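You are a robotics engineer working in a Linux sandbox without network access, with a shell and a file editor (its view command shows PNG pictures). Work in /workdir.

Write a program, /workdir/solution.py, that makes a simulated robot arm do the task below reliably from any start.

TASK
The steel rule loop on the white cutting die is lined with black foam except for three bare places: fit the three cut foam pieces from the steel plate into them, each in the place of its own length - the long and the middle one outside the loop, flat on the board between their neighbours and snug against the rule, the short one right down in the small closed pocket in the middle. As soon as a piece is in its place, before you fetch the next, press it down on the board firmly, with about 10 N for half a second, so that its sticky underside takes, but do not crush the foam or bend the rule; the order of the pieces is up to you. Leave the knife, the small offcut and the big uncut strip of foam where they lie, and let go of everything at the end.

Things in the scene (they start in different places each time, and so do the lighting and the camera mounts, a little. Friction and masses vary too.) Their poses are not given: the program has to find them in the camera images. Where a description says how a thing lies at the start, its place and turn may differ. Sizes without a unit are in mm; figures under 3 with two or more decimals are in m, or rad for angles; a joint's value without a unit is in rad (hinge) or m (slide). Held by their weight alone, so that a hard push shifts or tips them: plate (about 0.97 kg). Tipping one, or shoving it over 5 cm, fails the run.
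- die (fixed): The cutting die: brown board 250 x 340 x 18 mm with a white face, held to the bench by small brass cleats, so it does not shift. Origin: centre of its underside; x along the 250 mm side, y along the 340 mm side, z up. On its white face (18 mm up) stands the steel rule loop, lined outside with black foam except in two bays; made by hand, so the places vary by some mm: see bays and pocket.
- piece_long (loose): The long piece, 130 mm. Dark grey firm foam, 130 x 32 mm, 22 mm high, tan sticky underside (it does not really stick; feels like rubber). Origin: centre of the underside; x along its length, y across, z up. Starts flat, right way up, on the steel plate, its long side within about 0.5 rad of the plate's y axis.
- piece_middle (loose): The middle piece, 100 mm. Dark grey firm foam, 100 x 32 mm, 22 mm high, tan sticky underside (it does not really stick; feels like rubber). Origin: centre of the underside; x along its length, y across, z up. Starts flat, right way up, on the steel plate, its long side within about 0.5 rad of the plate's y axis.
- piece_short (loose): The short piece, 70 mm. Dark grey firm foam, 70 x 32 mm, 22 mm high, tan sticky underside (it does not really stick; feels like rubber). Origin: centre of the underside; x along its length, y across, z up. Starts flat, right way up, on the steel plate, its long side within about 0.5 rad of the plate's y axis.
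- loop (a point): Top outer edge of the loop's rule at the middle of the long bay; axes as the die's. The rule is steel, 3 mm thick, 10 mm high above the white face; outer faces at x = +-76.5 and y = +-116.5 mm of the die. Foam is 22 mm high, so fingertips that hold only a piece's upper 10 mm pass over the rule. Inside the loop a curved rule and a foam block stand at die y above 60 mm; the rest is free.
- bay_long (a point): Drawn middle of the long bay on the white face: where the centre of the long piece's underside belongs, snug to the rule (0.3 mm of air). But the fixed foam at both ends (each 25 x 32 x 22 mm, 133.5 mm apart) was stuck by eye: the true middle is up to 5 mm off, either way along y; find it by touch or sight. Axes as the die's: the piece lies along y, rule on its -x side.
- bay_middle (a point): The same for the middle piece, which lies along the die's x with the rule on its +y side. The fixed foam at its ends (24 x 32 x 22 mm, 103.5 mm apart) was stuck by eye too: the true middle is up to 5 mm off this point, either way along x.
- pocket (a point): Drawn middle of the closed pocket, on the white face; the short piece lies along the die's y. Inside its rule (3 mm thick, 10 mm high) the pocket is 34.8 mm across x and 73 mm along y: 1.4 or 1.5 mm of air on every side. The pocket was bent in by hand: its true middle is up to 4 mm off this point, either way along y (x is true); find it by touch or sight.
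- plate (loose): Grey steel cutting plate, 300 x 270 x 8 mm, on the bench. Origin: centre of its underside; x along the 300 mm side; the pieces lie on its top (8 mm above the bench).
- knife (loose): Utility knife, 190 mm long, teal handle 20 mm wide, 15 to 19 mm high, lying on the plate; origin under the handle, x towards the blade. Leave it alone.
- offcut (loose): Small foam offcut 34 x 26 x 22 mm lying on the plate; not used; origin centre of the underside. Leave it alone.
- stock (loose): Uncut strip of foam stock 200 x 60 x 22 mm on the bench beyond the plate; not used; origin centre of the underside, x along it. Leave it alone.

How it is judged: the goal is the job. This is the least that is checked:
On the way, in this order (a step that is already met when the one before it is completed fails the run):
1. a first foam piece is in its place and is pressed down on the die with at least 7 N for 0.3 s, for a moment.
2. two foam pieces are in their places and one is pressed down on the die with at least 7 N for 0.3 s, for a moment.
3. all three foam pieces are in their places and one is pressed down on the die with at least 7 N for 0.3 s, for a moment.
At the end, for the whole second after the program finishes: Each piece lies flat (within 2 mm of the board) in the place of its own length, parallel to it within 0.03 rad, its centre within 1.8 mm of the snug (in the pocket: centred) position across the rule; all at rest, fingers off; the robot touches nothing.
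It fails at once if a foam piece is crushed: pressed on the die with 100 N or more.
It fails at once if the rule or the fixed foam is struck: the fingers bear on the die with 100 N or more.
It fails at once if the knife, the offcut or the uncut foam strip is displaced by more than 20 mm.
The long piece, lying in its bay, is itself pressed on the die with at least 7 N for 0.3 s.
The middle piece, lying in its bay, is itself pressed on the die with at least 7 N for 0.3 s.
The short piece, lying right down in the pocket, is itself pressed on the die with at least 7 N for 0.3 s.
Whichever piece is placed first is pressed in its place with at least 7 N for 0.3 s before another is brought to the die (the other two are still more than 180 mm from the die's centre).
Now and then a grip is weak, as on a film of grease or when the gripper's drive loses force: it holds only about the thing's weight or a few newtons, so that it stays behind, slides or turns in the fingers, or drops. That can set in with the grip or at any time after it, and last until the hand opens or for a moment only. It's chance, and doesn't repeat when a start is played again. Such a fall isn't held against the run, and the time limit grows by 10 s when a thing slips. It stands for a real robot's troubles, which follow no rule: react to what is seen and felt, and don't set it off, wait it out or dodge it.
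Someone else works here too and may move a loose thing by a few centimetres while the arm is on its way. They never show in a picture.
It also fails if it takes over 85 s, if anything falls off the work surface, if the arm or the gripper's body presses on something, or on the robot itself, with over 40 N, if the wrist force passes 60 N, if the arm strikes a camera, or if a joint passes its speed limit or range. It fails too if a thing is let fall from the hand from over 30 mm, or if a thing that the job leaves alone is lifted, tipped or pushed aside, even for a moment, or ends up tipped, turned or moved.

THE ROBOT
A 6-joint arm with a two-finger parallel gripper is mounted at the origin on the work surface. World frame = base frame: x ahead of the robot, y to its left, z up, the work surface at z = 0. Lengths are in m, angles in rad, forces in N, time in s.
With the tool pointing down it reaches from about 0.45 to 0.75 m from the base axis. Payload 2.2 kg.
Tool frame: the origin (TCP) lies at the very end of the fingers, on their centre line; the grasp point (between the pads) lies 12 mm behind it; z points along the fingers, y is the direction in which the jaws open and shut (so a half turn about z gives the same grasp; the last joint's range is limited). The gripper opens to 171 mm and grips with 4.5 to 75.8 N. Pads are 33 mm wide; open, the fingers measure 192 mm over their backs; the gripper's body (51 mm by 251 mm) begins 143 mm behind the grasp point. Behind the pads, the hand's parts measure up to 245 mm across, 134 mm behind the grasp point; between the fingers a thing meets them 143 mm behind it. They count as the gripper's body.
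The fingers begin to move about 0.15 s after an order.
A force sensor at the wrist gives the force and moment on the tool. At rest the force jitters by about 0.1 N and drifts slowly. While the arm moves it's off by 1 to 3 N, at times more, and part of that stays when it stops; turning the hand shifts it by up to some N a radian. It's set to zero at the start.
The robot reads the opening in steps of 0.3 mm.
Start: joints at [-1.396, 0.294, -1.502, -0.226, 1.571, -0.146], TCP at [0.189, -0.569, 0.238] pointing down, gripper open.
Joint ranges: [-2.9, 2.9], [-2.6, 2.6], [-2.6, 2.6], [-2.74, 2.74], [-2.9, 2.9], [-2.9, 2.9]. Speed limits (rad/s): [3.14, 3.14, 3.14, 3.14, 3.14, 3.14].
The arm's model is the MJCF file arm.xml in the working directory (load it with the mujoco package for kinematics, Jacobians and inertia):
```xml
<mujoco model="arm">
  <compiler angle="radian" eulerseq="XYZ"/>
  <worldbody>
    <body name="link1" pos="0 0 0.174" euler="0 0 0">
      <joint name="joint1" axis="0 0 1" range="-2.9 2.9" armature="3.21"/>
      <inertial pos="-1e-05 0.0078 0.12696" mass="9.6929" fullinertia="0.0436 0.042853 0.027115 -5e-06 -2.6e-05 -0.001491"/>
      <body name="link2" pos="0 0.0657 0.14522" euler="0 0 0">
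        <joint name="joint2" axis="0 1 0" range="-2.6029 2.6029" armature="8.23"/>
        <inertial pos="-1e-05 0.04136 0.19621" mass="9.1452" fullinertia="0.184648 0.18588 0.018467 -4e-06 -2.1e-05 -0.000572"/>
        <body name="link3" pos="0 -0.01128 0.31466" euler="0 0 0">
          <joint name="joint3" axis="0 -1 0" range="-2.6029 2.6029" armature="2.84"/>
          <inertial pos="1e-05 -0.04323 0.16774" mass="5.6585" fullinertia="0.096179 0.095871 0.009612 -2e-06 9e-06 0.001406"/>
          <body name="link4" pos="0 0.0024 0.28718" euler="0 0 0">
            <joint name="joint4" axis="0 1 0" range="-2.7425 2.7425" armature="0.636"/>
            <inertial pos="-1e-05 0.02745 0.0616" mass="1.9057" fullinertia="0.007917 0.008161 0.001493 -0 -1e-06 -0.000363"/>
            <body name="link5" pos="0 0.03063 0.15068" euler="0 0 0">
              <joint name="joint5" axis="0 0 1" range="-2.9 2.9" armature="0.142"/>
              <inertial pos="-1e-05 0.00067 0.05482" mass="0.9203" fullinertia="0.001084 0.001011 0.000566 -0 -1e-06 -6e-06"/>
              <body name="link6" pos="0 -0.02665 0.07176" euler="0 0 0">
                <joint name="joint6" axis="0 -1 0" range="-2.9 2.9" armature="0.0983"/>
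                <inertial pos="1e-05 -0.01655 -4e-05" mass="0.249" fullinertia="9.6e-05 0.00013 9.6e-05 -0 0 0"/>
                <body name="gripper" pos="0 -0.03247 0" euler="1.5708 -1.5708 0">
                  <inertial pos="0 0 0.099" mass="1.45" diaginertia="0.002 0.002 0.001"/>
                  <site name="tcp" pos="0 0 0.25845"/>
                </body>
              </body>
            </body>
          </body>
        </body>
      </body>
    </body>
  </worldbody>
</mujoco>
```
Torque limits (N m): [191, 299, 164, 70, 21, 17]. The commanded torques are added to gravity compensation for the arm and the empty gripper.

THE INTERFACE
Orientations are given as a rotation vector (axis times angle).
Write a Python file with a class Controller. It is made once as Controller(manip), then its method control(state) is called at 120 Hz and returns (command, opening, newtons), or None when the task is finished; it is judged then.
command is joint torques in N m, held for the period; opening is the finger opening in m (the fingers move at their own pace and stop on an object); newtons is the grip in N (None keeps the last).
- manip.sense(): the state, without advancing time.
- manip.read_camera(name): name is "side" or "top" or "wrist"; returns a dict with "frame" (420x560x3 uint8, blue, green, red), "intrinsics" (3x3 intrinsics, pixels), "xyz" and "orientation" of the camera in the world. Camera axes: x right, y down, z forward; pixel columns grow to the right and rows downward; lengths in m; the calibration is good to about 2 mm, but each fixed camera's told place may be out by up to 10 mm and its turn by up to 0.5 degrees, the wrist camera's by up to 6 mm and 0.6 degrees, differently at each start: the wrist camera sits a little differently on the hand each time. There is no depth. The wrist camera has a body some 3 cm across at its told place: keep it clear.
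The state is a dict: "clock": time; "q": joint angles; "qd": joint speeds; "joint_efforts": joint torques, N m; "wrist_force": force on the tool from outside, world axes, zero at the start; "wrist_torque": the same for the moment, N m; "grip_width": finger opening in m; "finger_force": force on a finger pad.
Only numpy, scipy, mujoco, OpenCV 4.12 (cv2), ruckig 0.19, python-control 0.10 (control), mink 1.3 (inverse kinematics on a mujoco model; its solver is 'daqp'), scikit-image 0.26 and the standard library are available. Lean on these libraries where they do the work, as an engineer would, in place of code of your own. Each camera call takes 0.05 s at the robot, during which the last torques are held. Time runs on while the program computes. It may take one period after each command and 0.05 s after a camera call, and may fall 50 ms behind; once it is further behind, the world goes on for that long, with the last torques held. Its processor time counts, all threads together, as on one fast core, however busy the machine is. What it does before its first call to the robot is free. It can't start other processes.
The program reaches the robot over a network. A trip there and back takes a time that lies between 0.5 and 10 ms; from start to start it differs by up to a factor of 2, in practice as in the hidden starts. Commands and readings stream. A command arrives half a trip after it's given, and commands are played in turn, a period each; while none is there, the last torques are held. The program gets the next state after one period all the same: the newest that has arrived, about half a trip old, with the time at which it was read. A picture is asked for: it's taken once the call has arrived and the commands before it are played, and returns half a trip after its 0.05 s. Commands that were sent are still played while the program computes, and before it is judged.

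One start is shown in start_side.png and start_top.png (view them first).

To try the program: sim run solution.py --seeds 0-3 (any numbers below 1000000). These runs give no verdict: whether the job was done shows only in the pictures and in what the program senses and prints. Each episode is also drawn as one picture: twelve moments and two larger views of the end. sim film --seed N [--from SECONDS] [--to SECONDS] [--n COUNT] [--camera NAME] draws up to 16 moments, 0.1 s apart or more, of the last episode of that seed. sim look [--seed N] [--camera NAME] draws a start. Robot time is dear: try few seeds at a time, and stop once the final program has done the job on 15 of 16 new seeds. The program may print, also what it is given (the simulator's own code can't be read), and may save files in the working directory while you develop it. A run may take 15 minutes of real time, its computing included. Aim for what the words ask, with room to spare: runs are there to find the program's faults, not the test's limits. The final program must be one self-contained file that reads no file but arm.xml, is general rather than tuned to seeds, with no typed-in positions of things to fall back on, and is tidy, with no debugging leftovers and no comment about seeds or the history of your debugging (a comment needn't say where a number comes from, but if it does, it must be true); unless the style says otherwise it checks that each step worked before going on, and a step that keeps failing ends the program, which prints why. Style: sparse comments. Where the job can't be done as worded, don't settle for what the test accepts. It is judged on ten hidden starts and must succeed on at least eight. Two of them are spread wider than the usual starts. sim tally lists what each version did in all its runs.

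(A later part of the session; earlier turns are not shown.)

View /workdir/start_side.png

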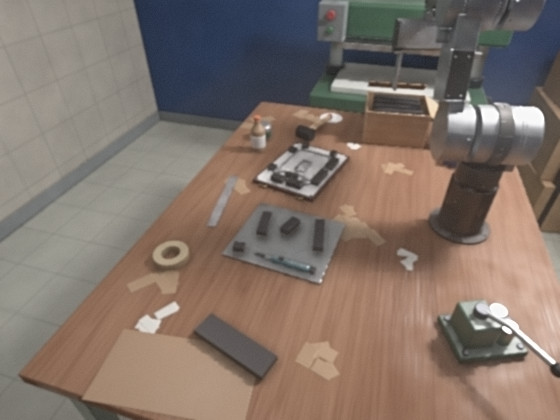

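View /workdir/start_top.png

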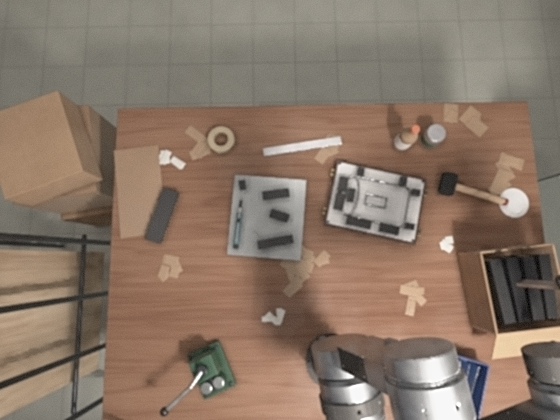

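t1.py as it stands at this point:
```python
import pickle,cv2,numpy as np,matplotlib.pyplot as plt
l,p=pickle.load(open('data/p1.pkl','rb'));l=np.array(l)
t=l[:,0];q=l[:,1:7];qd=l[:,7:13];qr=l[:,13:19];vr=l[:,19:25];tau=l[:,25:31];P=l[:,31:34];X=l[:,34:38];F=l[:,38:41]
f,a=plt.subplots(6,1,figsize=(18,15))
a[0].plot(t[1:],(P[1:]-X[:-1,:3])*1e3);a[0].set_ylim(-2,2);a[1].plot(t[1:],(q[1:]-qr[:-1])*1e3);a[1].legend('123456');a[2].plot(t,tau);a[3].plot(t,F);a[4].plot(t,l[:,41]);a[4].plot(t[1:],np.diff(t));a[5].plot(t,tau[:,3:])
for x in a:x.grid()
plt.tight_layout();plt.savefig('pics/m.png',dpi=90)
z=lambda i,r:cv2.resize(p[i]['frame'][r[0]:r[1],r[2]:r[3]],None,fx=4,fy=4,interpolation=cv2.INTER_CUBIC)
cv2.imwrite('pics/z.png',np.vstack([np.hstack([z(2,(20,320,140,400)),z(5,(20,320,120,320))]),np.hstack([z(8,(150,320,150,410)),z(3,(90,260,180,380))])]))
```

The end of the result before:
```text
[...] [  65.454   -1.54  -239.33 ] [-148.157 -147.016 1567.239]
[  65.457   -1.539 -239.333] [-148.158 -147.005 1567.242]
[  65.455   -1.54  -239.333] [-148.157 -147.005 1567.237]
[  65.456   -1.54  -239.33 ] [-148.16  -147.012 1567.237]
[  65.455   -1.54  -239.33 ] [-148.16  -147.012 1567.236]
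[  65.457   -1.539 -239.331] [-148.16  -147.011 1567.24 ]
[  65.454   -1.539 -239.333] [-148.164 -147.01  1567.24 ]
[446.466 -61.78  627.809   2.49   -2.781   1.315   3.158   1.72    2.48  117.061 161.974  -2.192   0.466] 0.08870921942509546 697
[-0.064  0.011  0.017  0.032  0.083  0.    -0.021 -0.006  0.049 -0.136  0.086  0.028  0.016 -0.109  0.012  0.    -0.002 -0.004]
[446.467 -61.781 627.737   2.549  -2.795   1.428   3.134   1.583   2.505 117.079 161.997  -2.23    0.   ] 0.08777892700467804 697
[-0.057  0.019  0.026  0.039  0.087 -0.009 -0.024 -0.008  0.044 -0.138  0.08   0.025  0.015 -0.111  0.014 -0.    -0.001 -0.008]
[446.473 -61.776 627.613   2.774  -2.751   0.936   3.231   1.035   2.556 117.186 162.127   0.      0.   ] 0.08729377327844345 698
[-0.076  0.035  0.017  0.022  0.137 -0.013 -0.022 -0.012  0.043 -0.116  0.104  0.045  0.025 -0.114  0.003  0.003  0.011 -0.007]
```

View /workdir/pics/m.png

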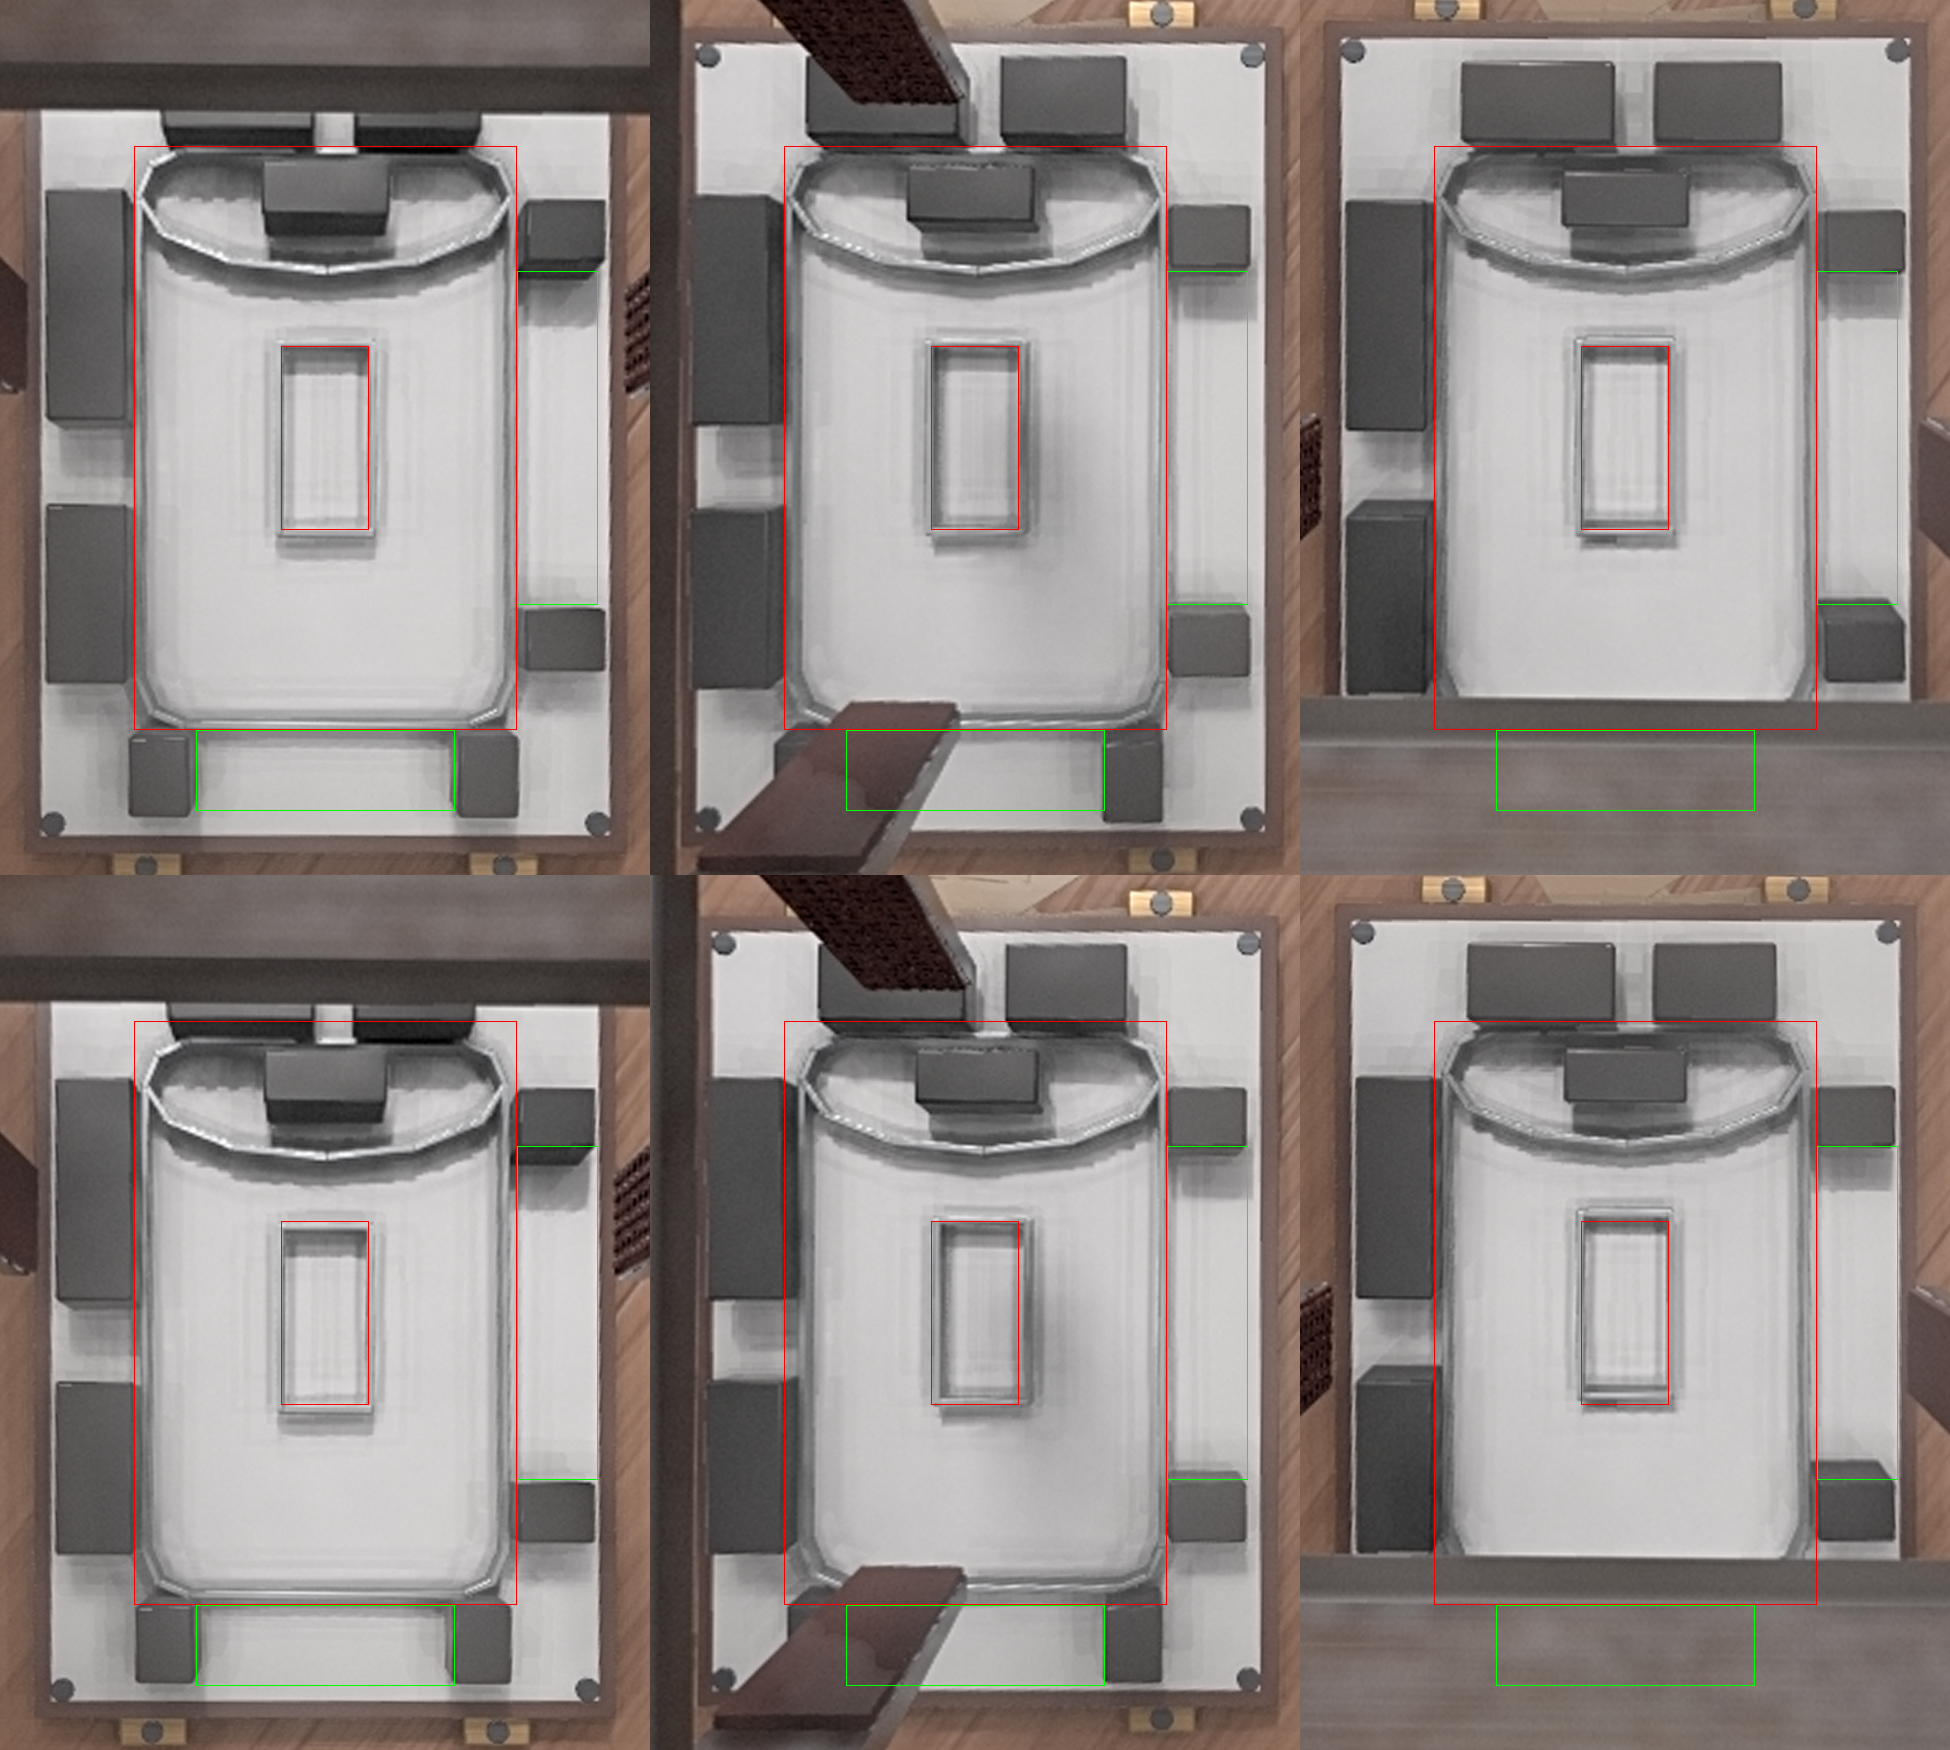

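```bash
cd /workdir; cat > vision.part <<'E'
"""Fit three foam pieces into a cutting die and press each one down."""
from dataclasses import dataclass
from itertools import combinations, product

import cv2
import mujoco
import numpy as np
from ruckig import ControlInterface, InputParameter, OutputParameter, Result, Ruckig, Synchronization
from scipy.ndimage import gaussian_filter1d, map_coordinates
from scipy.optimize import least_squares
from scipy.spatial.transform import Rotation

DT = 1 / 120
WIDTH, HEIGHT = 0.032, 0.022
PLATE_Z, FACE_Z, RULE_Z = 0.008, 0.018, 0.028
FOAM_Z = FACE_Z + HEIGHT
BOARD_HALF = np.array([0.125, 0.170])
WHITE_HALF = np.array([0.117, 0.162])
# Fixed foam apart from the bays' end blocks: x0, x1, y0, y1 in mm on the die.
LINING = [(-109, -77, 5, 94), (-109, -77, -97, -28), (-63, -5, 117, 149), (11, 60, 117, 149), (-24, 24, 84, 105)]

GRIP_DEPTH = 0.009
GRIP_N, PRESS_N = 18.0, 10.0
STRADDLE, POKE = 0.048, 0.010
CARRY_Z = FOAM_Z + HEIGHT
LAST_ROW = 307  # the hand hides the wrist picture below this row
UP = np.array([0.0, 0.0, 1.0])
FLIP = np.diag([1.0, -1.0, -1.0])
SIGNS = np.array(list(product((-1, 1), repeat=3)))


class Failure(Exception):
    """A step did not work."""


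def turn(vector):
    return cv2.Rodrigues(np.asarray(vector, float))[0]


def euler(angles):
    return Rotation.from_euler("ZYX", angles).as_matrix()


def angles_of(axes):
    return Rotation.from_matrix(axes).as_euler("ZYX")


@dataclass
class Box:
    centre: np.ndarray
    axes: np.ndarray
    half: np.ndarray = None

    @property
    def yaw(self):
        return np.arctan2(self.axes[1, 0], self.axes[0, 0])

    def world(self, points):
        return self.centre + np.asarray(points) @ self.axes.T

    def local(self, points):
        return (points - self.centre) @ self.axes

    def corners(self, margin=0.0):
        return self.world(SIGNS * (self.half + margin))

    def moved(self, step):
        return Box(self.world(step[:3]), self.axes @ turn(step[3:]), self.half)

    def carry(self, other):
        return Box(self.world(other.centre), self.axes @ other.axes, other.half)

    def relative(self, other):
        return Box(self.local(other.centre), self.axes.T @ other.axes, other.half)


def level(x, y, z, yaw, half=None):
    return Box(np.array([x, y, z], float), turn(UP * yaw), half)


@dataclass(eq=False)
class Piece:
    name: str
    length: float
    drawn: tuple  # x, y, yaw of its place on the die; a bay's rule is on the place's +y side
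    gap: float
    block: float  # length of the fixed foam at a bay's ends; 0 for the pocket
    shift: float = 0.0
    seen: Box = None

    @property
    def half(self):
        return np.array([self.length, WIDTH, HEIGHT]) / 2

    def place(self):
        x, y, yaw = self.drawn
        return level(x, y, FACE_Z + HEIGHT / 2, yaw, self.half).moved([self.shift, 0, 0, 0, 0, 0])


def fixed_foam(pieces):
    boxes = [level((x0 + x1) / 2, (y0 + y1) / 2, FACE_Z + HEIGHT / 2, 0, np.array([x1 - x0, y1 - y0, HEIGHT]) / 2)
             for x0, x1, y0, y1 in np.array(LINING) / 1000]
    for piece, side in product(pieces, (-1, 1)):
        if piece.block:
            place = piece.place()
            boxes.append(Box(place.world([side * (piece.gap + piece.block) / 2, 0, 0]), place.axes,
                             np.array([piece.block, WIDTH, HEIGHT]) / 2))
    return boxes


class View:
    """A picture, its camera's pose and the part of it that the hand leaves clear."""

    def __init__(self, shot, mount=np.zeros(6)):
        self.K = np.asarray(shot["intrinsics"])
        self.told = Box(np.asarray(shot["xyz"]), turn(shot["orientation"]))
        self.camera = self.told.moved(mount)
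        blue, green, red = cv2.split(shot["frame"].astype(np.float32))
        self.bright = np.maximum(np.maximum(blue, green), red)
        self.white = np.minimum(np.minimum(blue, green), red)
        self.clear = np.ones(blue.shape, np.uint8)

    def project(self, points):
        p = self.camera.local(points) @ self.K.T
        return p[..., :2] / p[..., 2:]

    def cover(self, boxes, margin):
        mask = np.zeros_like(self.clear)
        for box in boxes:
            cv2.fillConvexPoly(mask, cv2.convexHull(self.project(box.corners(margin)).round().astype(np.int32)), 1)
        return mask

    def hide_hand(self, tool, opening):
        fingers = [Box(tool.world([0, side * (opening / 2 + 0.005), -0.085]), tool.axes,
                       np.array([0.0175, 0.005, 0.085])) for side in (-1, 1)]
        self.clear = 1 - self.cover(fingers, 0.0015)
        self.clear[LAST_ROW:] = 0

    def shows(self, pixels):
        return sample(self.clear, pixels, order=0) > 0

    def flatten(self, image, centre, reach, step, z, fill):
        """The image laid on the plane at height z (columns along x), and the place of its first cell."""
        corner = np.asarray(centre[:2]) - reach
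        x, y = np.meshgrid(*(np.arange(c, c + 2 * r, step) for c, r in zip(corner, reach)))
        pixels = self.project(np.dstack([x, y, np.full_like(x, z)])).astype(np.float32)
        return cv2.remap(image, pixels, None, cv2.INTER_LINEAR, borderValue=fill), corner


def sample(image, pixels, order=1):
    return map_coordinates(image, [pixels[..., 1], pixels[..., 0]], order=order)


def find_edge(view, image, points, towards, span, least):
    """Near each point's pixel, the sharpest rise in brightness in the given direction."""
    pixels = view.project(points)
    along = pixels[-1] - pixels[0]
    normal = np.array([-along[1], along[0]]) / np.linalg.norm(along)
    normal *= np.sign(normal @ (view.project(points[0] + 0.001 * towards) - pixels[0]))
    steps = np.arange(-span - 2, span + 2.1, 0.25)
    lines = pixels[:, None] + steps[:, None] * normal
    slope = 4 * gaussian_filter1d(np.log(sample(image, lines) + 20), 2, axis=1, order=1)
    best = 8 + (slope * (1 - 0.4 * (steps / span) ** 2))[:, 8:-8].argmax(axis=1)
    before, peak, after = (slope[np.arange(len(points)), best + k] for k in (-1, 0, 1))
    fraction = np.clip(0.5 * (before - after) / (before - 2 * peak + after - 1e-9), -1, 1)
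    found = pixels + (steps[best] + 0.25 * fraction)[:, None] * normal
    visible = view.shows(pixels) & view.shows(found + 2 * normal) & view.shows(found - 2 * normal)
    return found, normal, visible, visible & (peak > least)


def match_die(view, foam, centre, reach, step, yaws):
    """Rough pose of the die by matching a drawing of it."""
    bench = float(np.median(view.white))
    image, corner = view.flatten(np.where(view.clear, view.white, np.float32(bench)), centre, reach, step, RULE_Z, bench)
    size = int(0.21 / step)
    layers = [(level(0, 0, 0, 0, np.r_[BOARD_HALF, 0]), 70), (level(0, 0, 0, 0, np.r_[WHITE_HALF, 0]), 200)]
    layers += [(box, 60) for box in foam]
    best = (-1, None)
    for yaw in yaws:
        drawing = np.full((2 * size + 1,) * 2, 95, np.float32)
        for box, shade in layers:
            outline = (box.corners() @ turn(UP * yaw).T)[:, :2] / step + size
            cv2.fillConvexPoly(drawing, cv2.convexHull((outline * 16).astype(np.int32)), shade, shift=4)
        _, score, _, at = cv2.minMaxLoc(cv2.matchTemplate(image, drawing, cv2.TM_CCOEFF_NORMED))
        if score > best[0]:
            best = (score, level(*(corner + (np.array(at) + size) * step), 0, yaw))
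    if best[0] < 0.4:
        raise Failure("the die is not in the picture")
    return best[1]


def calibrate(views, die, mount, span):
    """Fit the die's pose and the wrist camera's mount to the border of the white face."""
    edges = []
    for view, axis, side in product(views, (0, 1), (-1, 1)):
        points = np.full((40, 3), FACE_Z)
        points[:, axis] = side * WHITE_HALF[axis]
        points[:, 1 - axis] = np.linspace(-1, 1, 40) * (WHITE_HALF[1 - axis] - 0.016)
        found, _, _, good = find_edge(view, view.white, die.world(points), -side * die.axes[:, axis], span, 0.1)
        if good.sum() > 3:
            edges.append((view, axis, side, np.c_[found[good], np.ones(good.sum())] @ np.linalg.inv(view.K).T))
    if len(edges) < 2 * len(views):
        raise Failure("too little of the die's border is in view")

    def unpack(x):
        return die.moved([x[0], x[1], 0, 0, 0, x[2]]), x[3:]

    def misses(x):
        pose, offset = unpack(x / 1000)
        out = [x[3:] / 50]
        for view, axis, side, rays in edges:
            camera = view.told.moved(offset)
            rays = rays @ camera.axes.T
            hits = pose.local(camera.centre + rays * (FACE_Z - camera.centre[2]) / rays[:, 2:])
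            out.append(1000 * (side * hits[:, axis] - WHITE_HALF[axis]))
        return np.concatenate(out)

    fit = least_squares(misses, np.r_[0, 0, 0, mount * 1000], loss="soft_l1" if span > 4 else "cauchy",
                        f_scale=span / 10, x_scale=5.0, ftol=1e-4, max_nfev=20)
    die, mount = unpack(fit.x / 1000)
    for view in views:
        view.camera = view.told.moved(mount)
    return die, mount, np.median(np.abs(fit.fun)) / 1000


def find_shift(views, die, piece):
    """How far along its length a place lies from where it is thought to be."""
    place = die.carry(piece.place())
    if piece.block:
        z, marks = FOAM_Z, [(piece.gap / 2 + piece.block, 1)]
    else:
        z, marks = RULE_Z, [(piece.gap / 2, 1), (piece.gap / 2 + 0.003, -1)]
    shifts = np.arange(-0.008, 0.008, 0.0001)
    score = np.zeros_like(shifts)
    for view, side, (distance, rise) in product(views, (-1, 1), marks):
        # An end block's outer edge stands out against the board only when seen from within the bay.
        if piece.block and side * place.local(view.camera.centre)[0] > distance:
            continue
        x, y = np.meshgrid(side * distance + shifts, np.linspace(-0.012, 0.012, 20))
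        pixels = view.project(place.world(np.dstack([x, y, np.full_like(x, z - place.centre[2])])))
        if view.shows(pixels).all():
            profile = np.log(sample(view.bright, pixels) + 20).mean(axis=0)
            score += np.arcsinh(100 * side * rise * gaussian_filter1d(profile, 3, order=1))
    if score.max() < 1:
        raise Failure(f"the ends of the {piece.name} piece's place can't be seen")
    return shifts[score.argmax()]


def dark_bars(view, centre, reach, step, z, known):
    """Dark grey patches shaped like a foam piece, leaving out the known boxes."""
    shade = cv2.GaussianBlur(2 * view.bright - view.white, (0, 0), 0.7)
    shade[(view.clear == 0) | (view.cover(known, 0.001) > 0)] = 255
    image, corner = view.flatten(shade, centre, reach, step, z, 255)
    sharpness = cv2.morphologyEx(np.log(image + 20), cv2.MORPH_GRADIENT, np.ones((3, 3)))
    kernel = cv2.getStructuringElement(cv2.MORPH_ELLIPSE, (int(0.012 / step) | 1,) * 2)
    bars = []
    for threshold in np.geomspace(35, 190, 22):
        mask = cv2.morphologyEx((image < threshold).astype(np.uint8), cv2.MORPH_OPEN, kernel)
        for contour in cv2.findContours(mask, cv2.RETR_LIST, cv2.CHAIN_APPROX_NONE)[0]:
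            middle, (a, b), degrees = cv2.minAreaRect(contour)
            length, width = (max(a, b) + 1) * step, (min(a, b) + 1) * step
            if 0.055 < length < 0.155 and 0.022 < width < 0.052 and cv2.contourArea(contour) > 0.75 * a * b:
                box = level(*(corner + np.array(middle) * step), z - HEIGHT / 2, np.radians(degrees + 90 * (a < b)),
                            np.array([length, width, HEIGHT]) / 2)
                bars.append((sharpness[contour[:, 0, 1], contour[:, 0, 0]].mean(), box))
    kept = []
    for _, box in sorted(bars, key=lambda bar: -bar[0]):
        if all(np.linalg.norm(box.centre - other.centre) > 0.008 for other in kept):
            kept.append(box)
    return kept


def outline(view, box, span):
    """Edge points found along the silhouette of a box."""
    eye = box.local(view.camera.centre)
    for (i, j), si, sj in product(combinations(range(3), 2), (-1, 1), (-1, 1)):
        if (si * eye[i] > box.half[i]) == (sj * eye[j] > box.half[j]):
            continue
        k = 3 - i - j
        points = np.zeros((24 if k == 0 else 12, 3))
        points[:, i], points[:, j] = si * box.half[i], sj * box.half[j]
        points[:, k] = np.linspace(-1, 1, len(points)) * (box.half[k] - 0.003)
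        if np.linalg.norm(np.diff(view.project(box.world(points[[0, -1]])), axis=0)) > 10:
            outward = si * box.axes[:, i] + sj * box.axes[:, j]
            yield (points, *find_edge(view, view.bright, box.world(points), outward, span, 0.025))


def fit_box(views, start, slack, spans=(8, 4, 2)):
    """Fit a box to its silhouettes, straying about `slack` from the start; also the share of edge that fits."""
    x = np.zeros(6)
    for span in spans:
        edges = [(view, points[good], found[good], normal) for view in views
                 for points, found, normal, _, good in outline(view, start.moved(x * slack), span)]

        def misses(x):
            box = start.moved(x * slack)
            off = [(view.project(box.world(points)) - found) @ normal for view, points, found, normal in edges]
            return np.concatenate([x] + [e / (1 + (4 * e / span) ** 2) ** 0.35 for e in off])

        x = least_squares(misses, x, method="lm", ftol=1e-3, max_nfev=70).x
    box = start.moved(x * slack)
    shares = [(good & (np.abs((view.project(box.world(points)) - found) @ normal) < 1.0)).sum() / visible.sum()
              for view in views for points, found, normal, visible, good in outline(view, box, 3)
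              if visible.sum() > 4]
    return box, np.mean(shares) if len(shares) >= 3 else 0.0


E
cat > arm.part <<'E'
class Arm:
    """Smooth tool motion and the torques that track it. A pose is x, y, z, yaw, pitch, roll; level is pointing down."""

    def __init__(self):
        self.model = mujoco.MjModel.from_xml_path("arm.xml")
        self.model.opt.gravity[:] = 0
        self.model.opt.disableflags |= mujoco.mjtDisableBit.mjDSBL_CONSTRAINT
        self.data = mujoco.MjData(self.model)
        self.pose = self.q = None
        self.qd, self.integral = np.zeros(6), np.zeros(6)

    def start(self, q):
        tool = self.tool(q)
        self.pose, self.q = np.r_[tool.centre, angles_of(tool.axes @ FLIP)], np.array(q)

    def tool(self, q):
        self.data.qpos[:] = q
        mujoco.mj_kinematics(self.model, self.data)
        return Box(self.data.site_xpos[0].copy(), self.data.site_xmat[0].reshape(3, 3).copy())

    def solve(self, pose):
        q, axes, jacobian = self.q, euler(pose[3:]) @ FLIP, np.zeros((6, 6))
        for _ in range(2):
            tool = self.tool(q)
            mujoco.mj_comPos(self.model, self.data)
            mujoco.mj_jacSite(self.model, self.data, jacobian[:3], jacobian[3:], 0)
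            error = np.r_[pose[:3] - tool.centre, Rotation.from_matrix(axes @ tool.axes.T).as_rotvec()]
            q = q + np.linalg.solve(jacobian, error)
        if np.any(np.abs(q) > self.model.jnt_range[:, 1] - 0.02) or np.abs(q - self.q).max() > 3.0 * DT:
            raise Failure("the move is beyond the arm's reach")
        return q

    def torque(self, state):
        q = self.solve(self.pose)
        qd = (q - self.q) / DT
        error = self.q - state["q"]
        self.integral += error * DT
        self.data.qpos[:], self.data.qvel[:] = state["q"], qd
        self.data.qacc[:] = (qd - self.qd) / DT + 550 * error + 38 * (self.qd - state["qd"]) + 3000 * self.integral
        mujoco.mj_inverse(self.model, self.data)
        self.q, self.qd = q, qd
        return self.data.qfrc_inverse + FRICTION * np.tanh(qd / 0.01)

    def move(self, pose, speed=0.45, stop=None):
        """Travel round the base to a pose; brake and return True if `stop` fires."""
        def polar(p):
            return [np.hypot(p[0], p[1]), np.arctan2(p[1], p[0]), *p[2:]]

        planner, order, step = Ruckig(6, DT), InputParameter(6), OutputParameter(6)
        order.current_position, order.target_position = polar(self.pose), polar(pose)
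        order.max_velocity = [speed, speed / 0.55, speed, 1.8, 0.8, 0.8]
        order.max_acceleration = limits = np.array([1.2, 2.2, 1.2, 8, 3, 3]) * min(1, 0.2 + 4 * speed)
        order.max_jerk = 8 * limits
        order.synchronization = Synchronization.Phase
        stopped, result = False, Result.Working
        while result == Result.Working:
            if not stopped and stop and stop():
                stopped = True
                order.control_interface = ControlInterface.Velocity
                order.max_jerk = 40 * limits
            result = planner.update(order, step)
            step.pass_to_input(order)
            radius, bearing, *rest = step.new_position
            self.pose = np.array([radius * np.cos(bearing), radius * np.sin(bearing), *rest])
            yield
        return stopped

    def shift(self, offset, speed=0.45, stop=None):
        return self.move(self.pose + np.r_[offset, 0, 0, 0], speed, stop)

    def to_height(self, z, speed=0.45, stop=None):
        return self.shift(UP * (z - self.pose[2]), speed, stop)

    @staticmethod
    def yaw_range(point):
        middle = np.arctan2(point[1], point[0]) - 0.17
        return middle - 2.6, middle + 2.6

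    def facing(self, box):
        """The box or its half-turned twin, whichever the wrist reaches sooner, and the yaw for it."""
        low, high = self.yaw_range(box.centre)
        turns = min((k for k in range(-2, 3) if low < box.yaw + k * np.pi < high),
                    key=lambda k: abs(box.yaw + k * np.pi - self.pose[3]))
        return box.moved([0, 0, 0, 0, 0, turns * np.pi])

    def pose_for(self, tool):
        yaw, pitch, roll = angles_of(tool.axes @ FLIP)
        middle = np.mean(self.yaw_range(tool.centre))
        return np.r_[tool.centre, middle + (yaw - middle + np.pi) % (2 * np.pi) - np.pi, pitch, roll]

    def lookout(self, point, z, yaw):
        radius = np.hypot(*point[:2])
        return np.r_[point[:2] * np.clip(radius, 0.42, 0.74) / radius, z, np.clip(yaw, *self.yaw_range(point)), 0, 0]


E
sed -i 's/^LAST_ROW/FRICTION = np.array([1.4, 2.8, 1.4, 0.6, 0.1, 0.15])\nLAST_ROW/' vision.part
cat > t3.py <<'E'
exec(open('vision.part').read())
import pickle,time,glob
np.set_printoptions(precision=3,suppress=True,linewidth=150)
l,p=pickle.load(open('data/p1.pkl','rb'));l=np.array(l)
m=mujoco.MjModel.from_xml_path('arm.xml');m.opt.gravity[:]=0;d=mujoco.MjData(m)
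qd=gaussian_filter1d(l[:,7:13],3,axis=0);qa=np.gradient(qd,axis=0)*120;tau=gaussian_filter1d(l[:,25:31],3,axis=0);r=[]
for i in range(len(l)):
    d.qpos[:]=l[i,1:7];d.qvel[:]=qd[i];d.qacc[:]=qa[i];mujoco.mj_inverse(m,d);r.append(d.qfrc_inverse.copy())
r=np.array(r)
for j in range(6):
    k=np.where(abs(qd[:,j])>.02)[0];k=k[k>80]
    if len(k):print(j,np.linalg.lstsq(np.c_[np.sign(qd[k,j]),qd[k,j],r[k,j]],tau[k-1,j])[0])
P=[Piece("long",.13,(.0928,0,np.pi/2),.1335,.025),Piece("short",.07,(0,0,np.pi/2),.073,0),Piece("middle",.1,(0,-.1328,0),.1035,.024)]
foam=fixed_foam(P);T=time.process_time
for sh in [pickle.load(open(f,'rb'))['top'] for f in glob.glob('data/p0*')]+[p[0]]:
    t=T();v=View(sh);die=match_die(v,foam,(.55,0),(.45,.7),.006,np.arange(-np.pi,np.pi,.1));print(die.centre,die.yaw,T()-t)
    for b in dark_bars(v,(.55,0),(.35,.7),.002,.03,[die.carry(level(0,0,.02,0,np.r_[BOARD_HALF,.02]))]):print('  ',b.centre,b.half*2,b.yaw)
    print(T()-t)
exec(open('arm.part').read());A=Arm()
def mk(c,mount=np.zeros(6),w=.171):
    v=View(c,mount);v.hide_hand(A.tool(c['q']),w);return v
V=[mk(c) for c in p[2:6]];t=T()
die=match_die(V[0],foam,die.centre,(.26,.26),.003,die.yaw+np.arange(-.12,.13,.02));print(die.centre,die.yaw,T()-t);mount=np.zeros(6)
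for s in (14,5,2.5):
    die,mount,e=calibrate(V,die,mount,s);print(die.centre*1e3,die.yaw,mount*1e3,e,T()-t)
for q in P:print(q.name,find_shift(V,die,q),T()-t)
for c in p[7:9]:
    v=mk(c,mount);t=T()
    for b in dark_bars(v,(.44,.33),(.2,.2),.0015,.03,[]):
        q=min(P,key=lambda q:abs(q.length+.004-2*b.half[0]))
        f,s=fit_box([v],Box(b.centre,b.axes,q.half),np.array([.01,.01,.003,.01,.01,.2]));print(b.half*2,q.name,f.centre*1e3,angles_of(f.axes),s,T()-t)
E
OMP_NUM_THREADS=1 python t3.py
```

```text
0 [1.581 1.324 0.994]
1 [3.54  3.938 0.998]
2 [2.06  1.962 1.006]
3 [0.838 0.471 0.937]
5 [0.154 0.117 1.034]
[ 0.538 -0.148  0.   ] -0.5415926535897908 0.08339741999999994
   [0.488 0.199 0.019] [0.088 0.037 0.022] 1.197808631904394
   [ 0.311 -0.676  0.019] [0.077 0.023 0.022] 0.09966866231578259
   [0.401 0.197 0.019] [0.113 0.038 0.022] 1.3734008294274058
   [0.583 0.185 0.019] [0.14  0.038 0.022] 1.405647582328576
   [ 0.666 -0.42   0.019] [0.08  0.051 0.022] 2.8049178259527934
   [0.58  0.168 0.019] [0.079 0.025 0.022] 1.4382448072292002
0.18869266499999993
[ 0.442 -0.052  0.   ] 0.6584073464102103 0.08975071200000007
   [0.361 0.291 0.019] [0.136 0.04  0.022] 1.8457061736796403
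   [ 0.306 -0.66   0.019] [0.082 0.024 0.022] 0.04164258080286206
   [0.447 0.306 0.019] [0.105 0.039 0.022] 1.9693187098227016
   [ 0.669 -0.399  0.019] [0.083 0.05  0.022] 2.7187387320261562
   [0.543 0.318 0.019] [0.076 0.045 0.022] 1.4601391871829597
   [0.54  0.454 0.019] [0.058 0.05  0.022] 3.141592653589793
0.16770731700000008
[ 0.442 -0.052  0.   ] 0.6584073464102103 0.08012876099999988
   [ 0.669 -0.399  0.019] [0.086 0.052 0.022] 2.7187387320261562
   [0.361 0.291 0.019] [0.136 0.04  0.022] 1.8370484034233607
   [0.447 0.306 0.019] [0.105 0.039 0.022] 1.9614033955888226
   [ 0.306 -0.659  0.019] [0.082 0.024 0.022] 3.141592653589793
   [0.543 0.318 0.019] [0.076 0.045 0.022] 1.4601391871829597
   [0.538 0.452 0.019] [0.059 0.049 0.022] 0.4636475906407118
   [ 0.573 -0.56   0.019] [0.059 0.026 0.022] 1.2924966586718887
0.15295665299999994
[ 0.449 -0.06   0.   ] 0.6384073464102102 0.035513954000000014
[446.487 -61.743   0.   ] 0.6252400307096517 [ 2.466 -2.043  1.724  5.268  1.657  5.313] 0.00011667922243549511 0.08836848799999997
[446.49  -61.763   0.   ] 0.6253524563046929 [ 2.383 -2.074  1.739  5.209  1.892  5.199] 0.000114502713317019 0.12038670800000006
[446.486 -61.757   0.   ] 0.6253467227860892 [ 2.344 -2.089  1.729  5.164  1.967  5.251] 0.00011524733796307307 0.1456151080000001
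long -0.0012000000000000413 0.15433042400000008
short 0.0006999999999999472 0.16916436200000007
middle -0.001100000000000042 0.17346943299999995
[0.137 0.051 0.022] long [363.282 282.938  16.018] [ 1.833 -0.002  0.001] 0.7708333333333334 0.06280940899999998
[0.11  0.048 0.022] middle [450.935 299.039  17.745] [ 1.961 -0.001 -0.001] 0.7916666666666666 0.08800005499999997
[0.072 0.041 0.022] short [545.177 310.107  14.758] [ 1.417  0.002 -0.003] 0.75 0.108317883
[0.056 0.046 0.022] short [548.597 446.2    18.732] [ 0.253 -0.     0.001] 0.30208333333333337 0.129532408
[0.131 0.05  0.022] long [372.722 284.706  14.713] [ 1.857 -0.001 -0.001] 0.48958333333333326 0.030029071000000185
[0.106 0.044 0.022] middle [451.536 295.919  16.174] [ 1.961 -0.    -0.   ] 0.7291666666666666 0.047467055000000036
[0.102 0.041 0.022] middle [365.521 268.863  17.559] [ 1.836 -0.     0.002] 0.41666666666666663 0.0695294780000002
```

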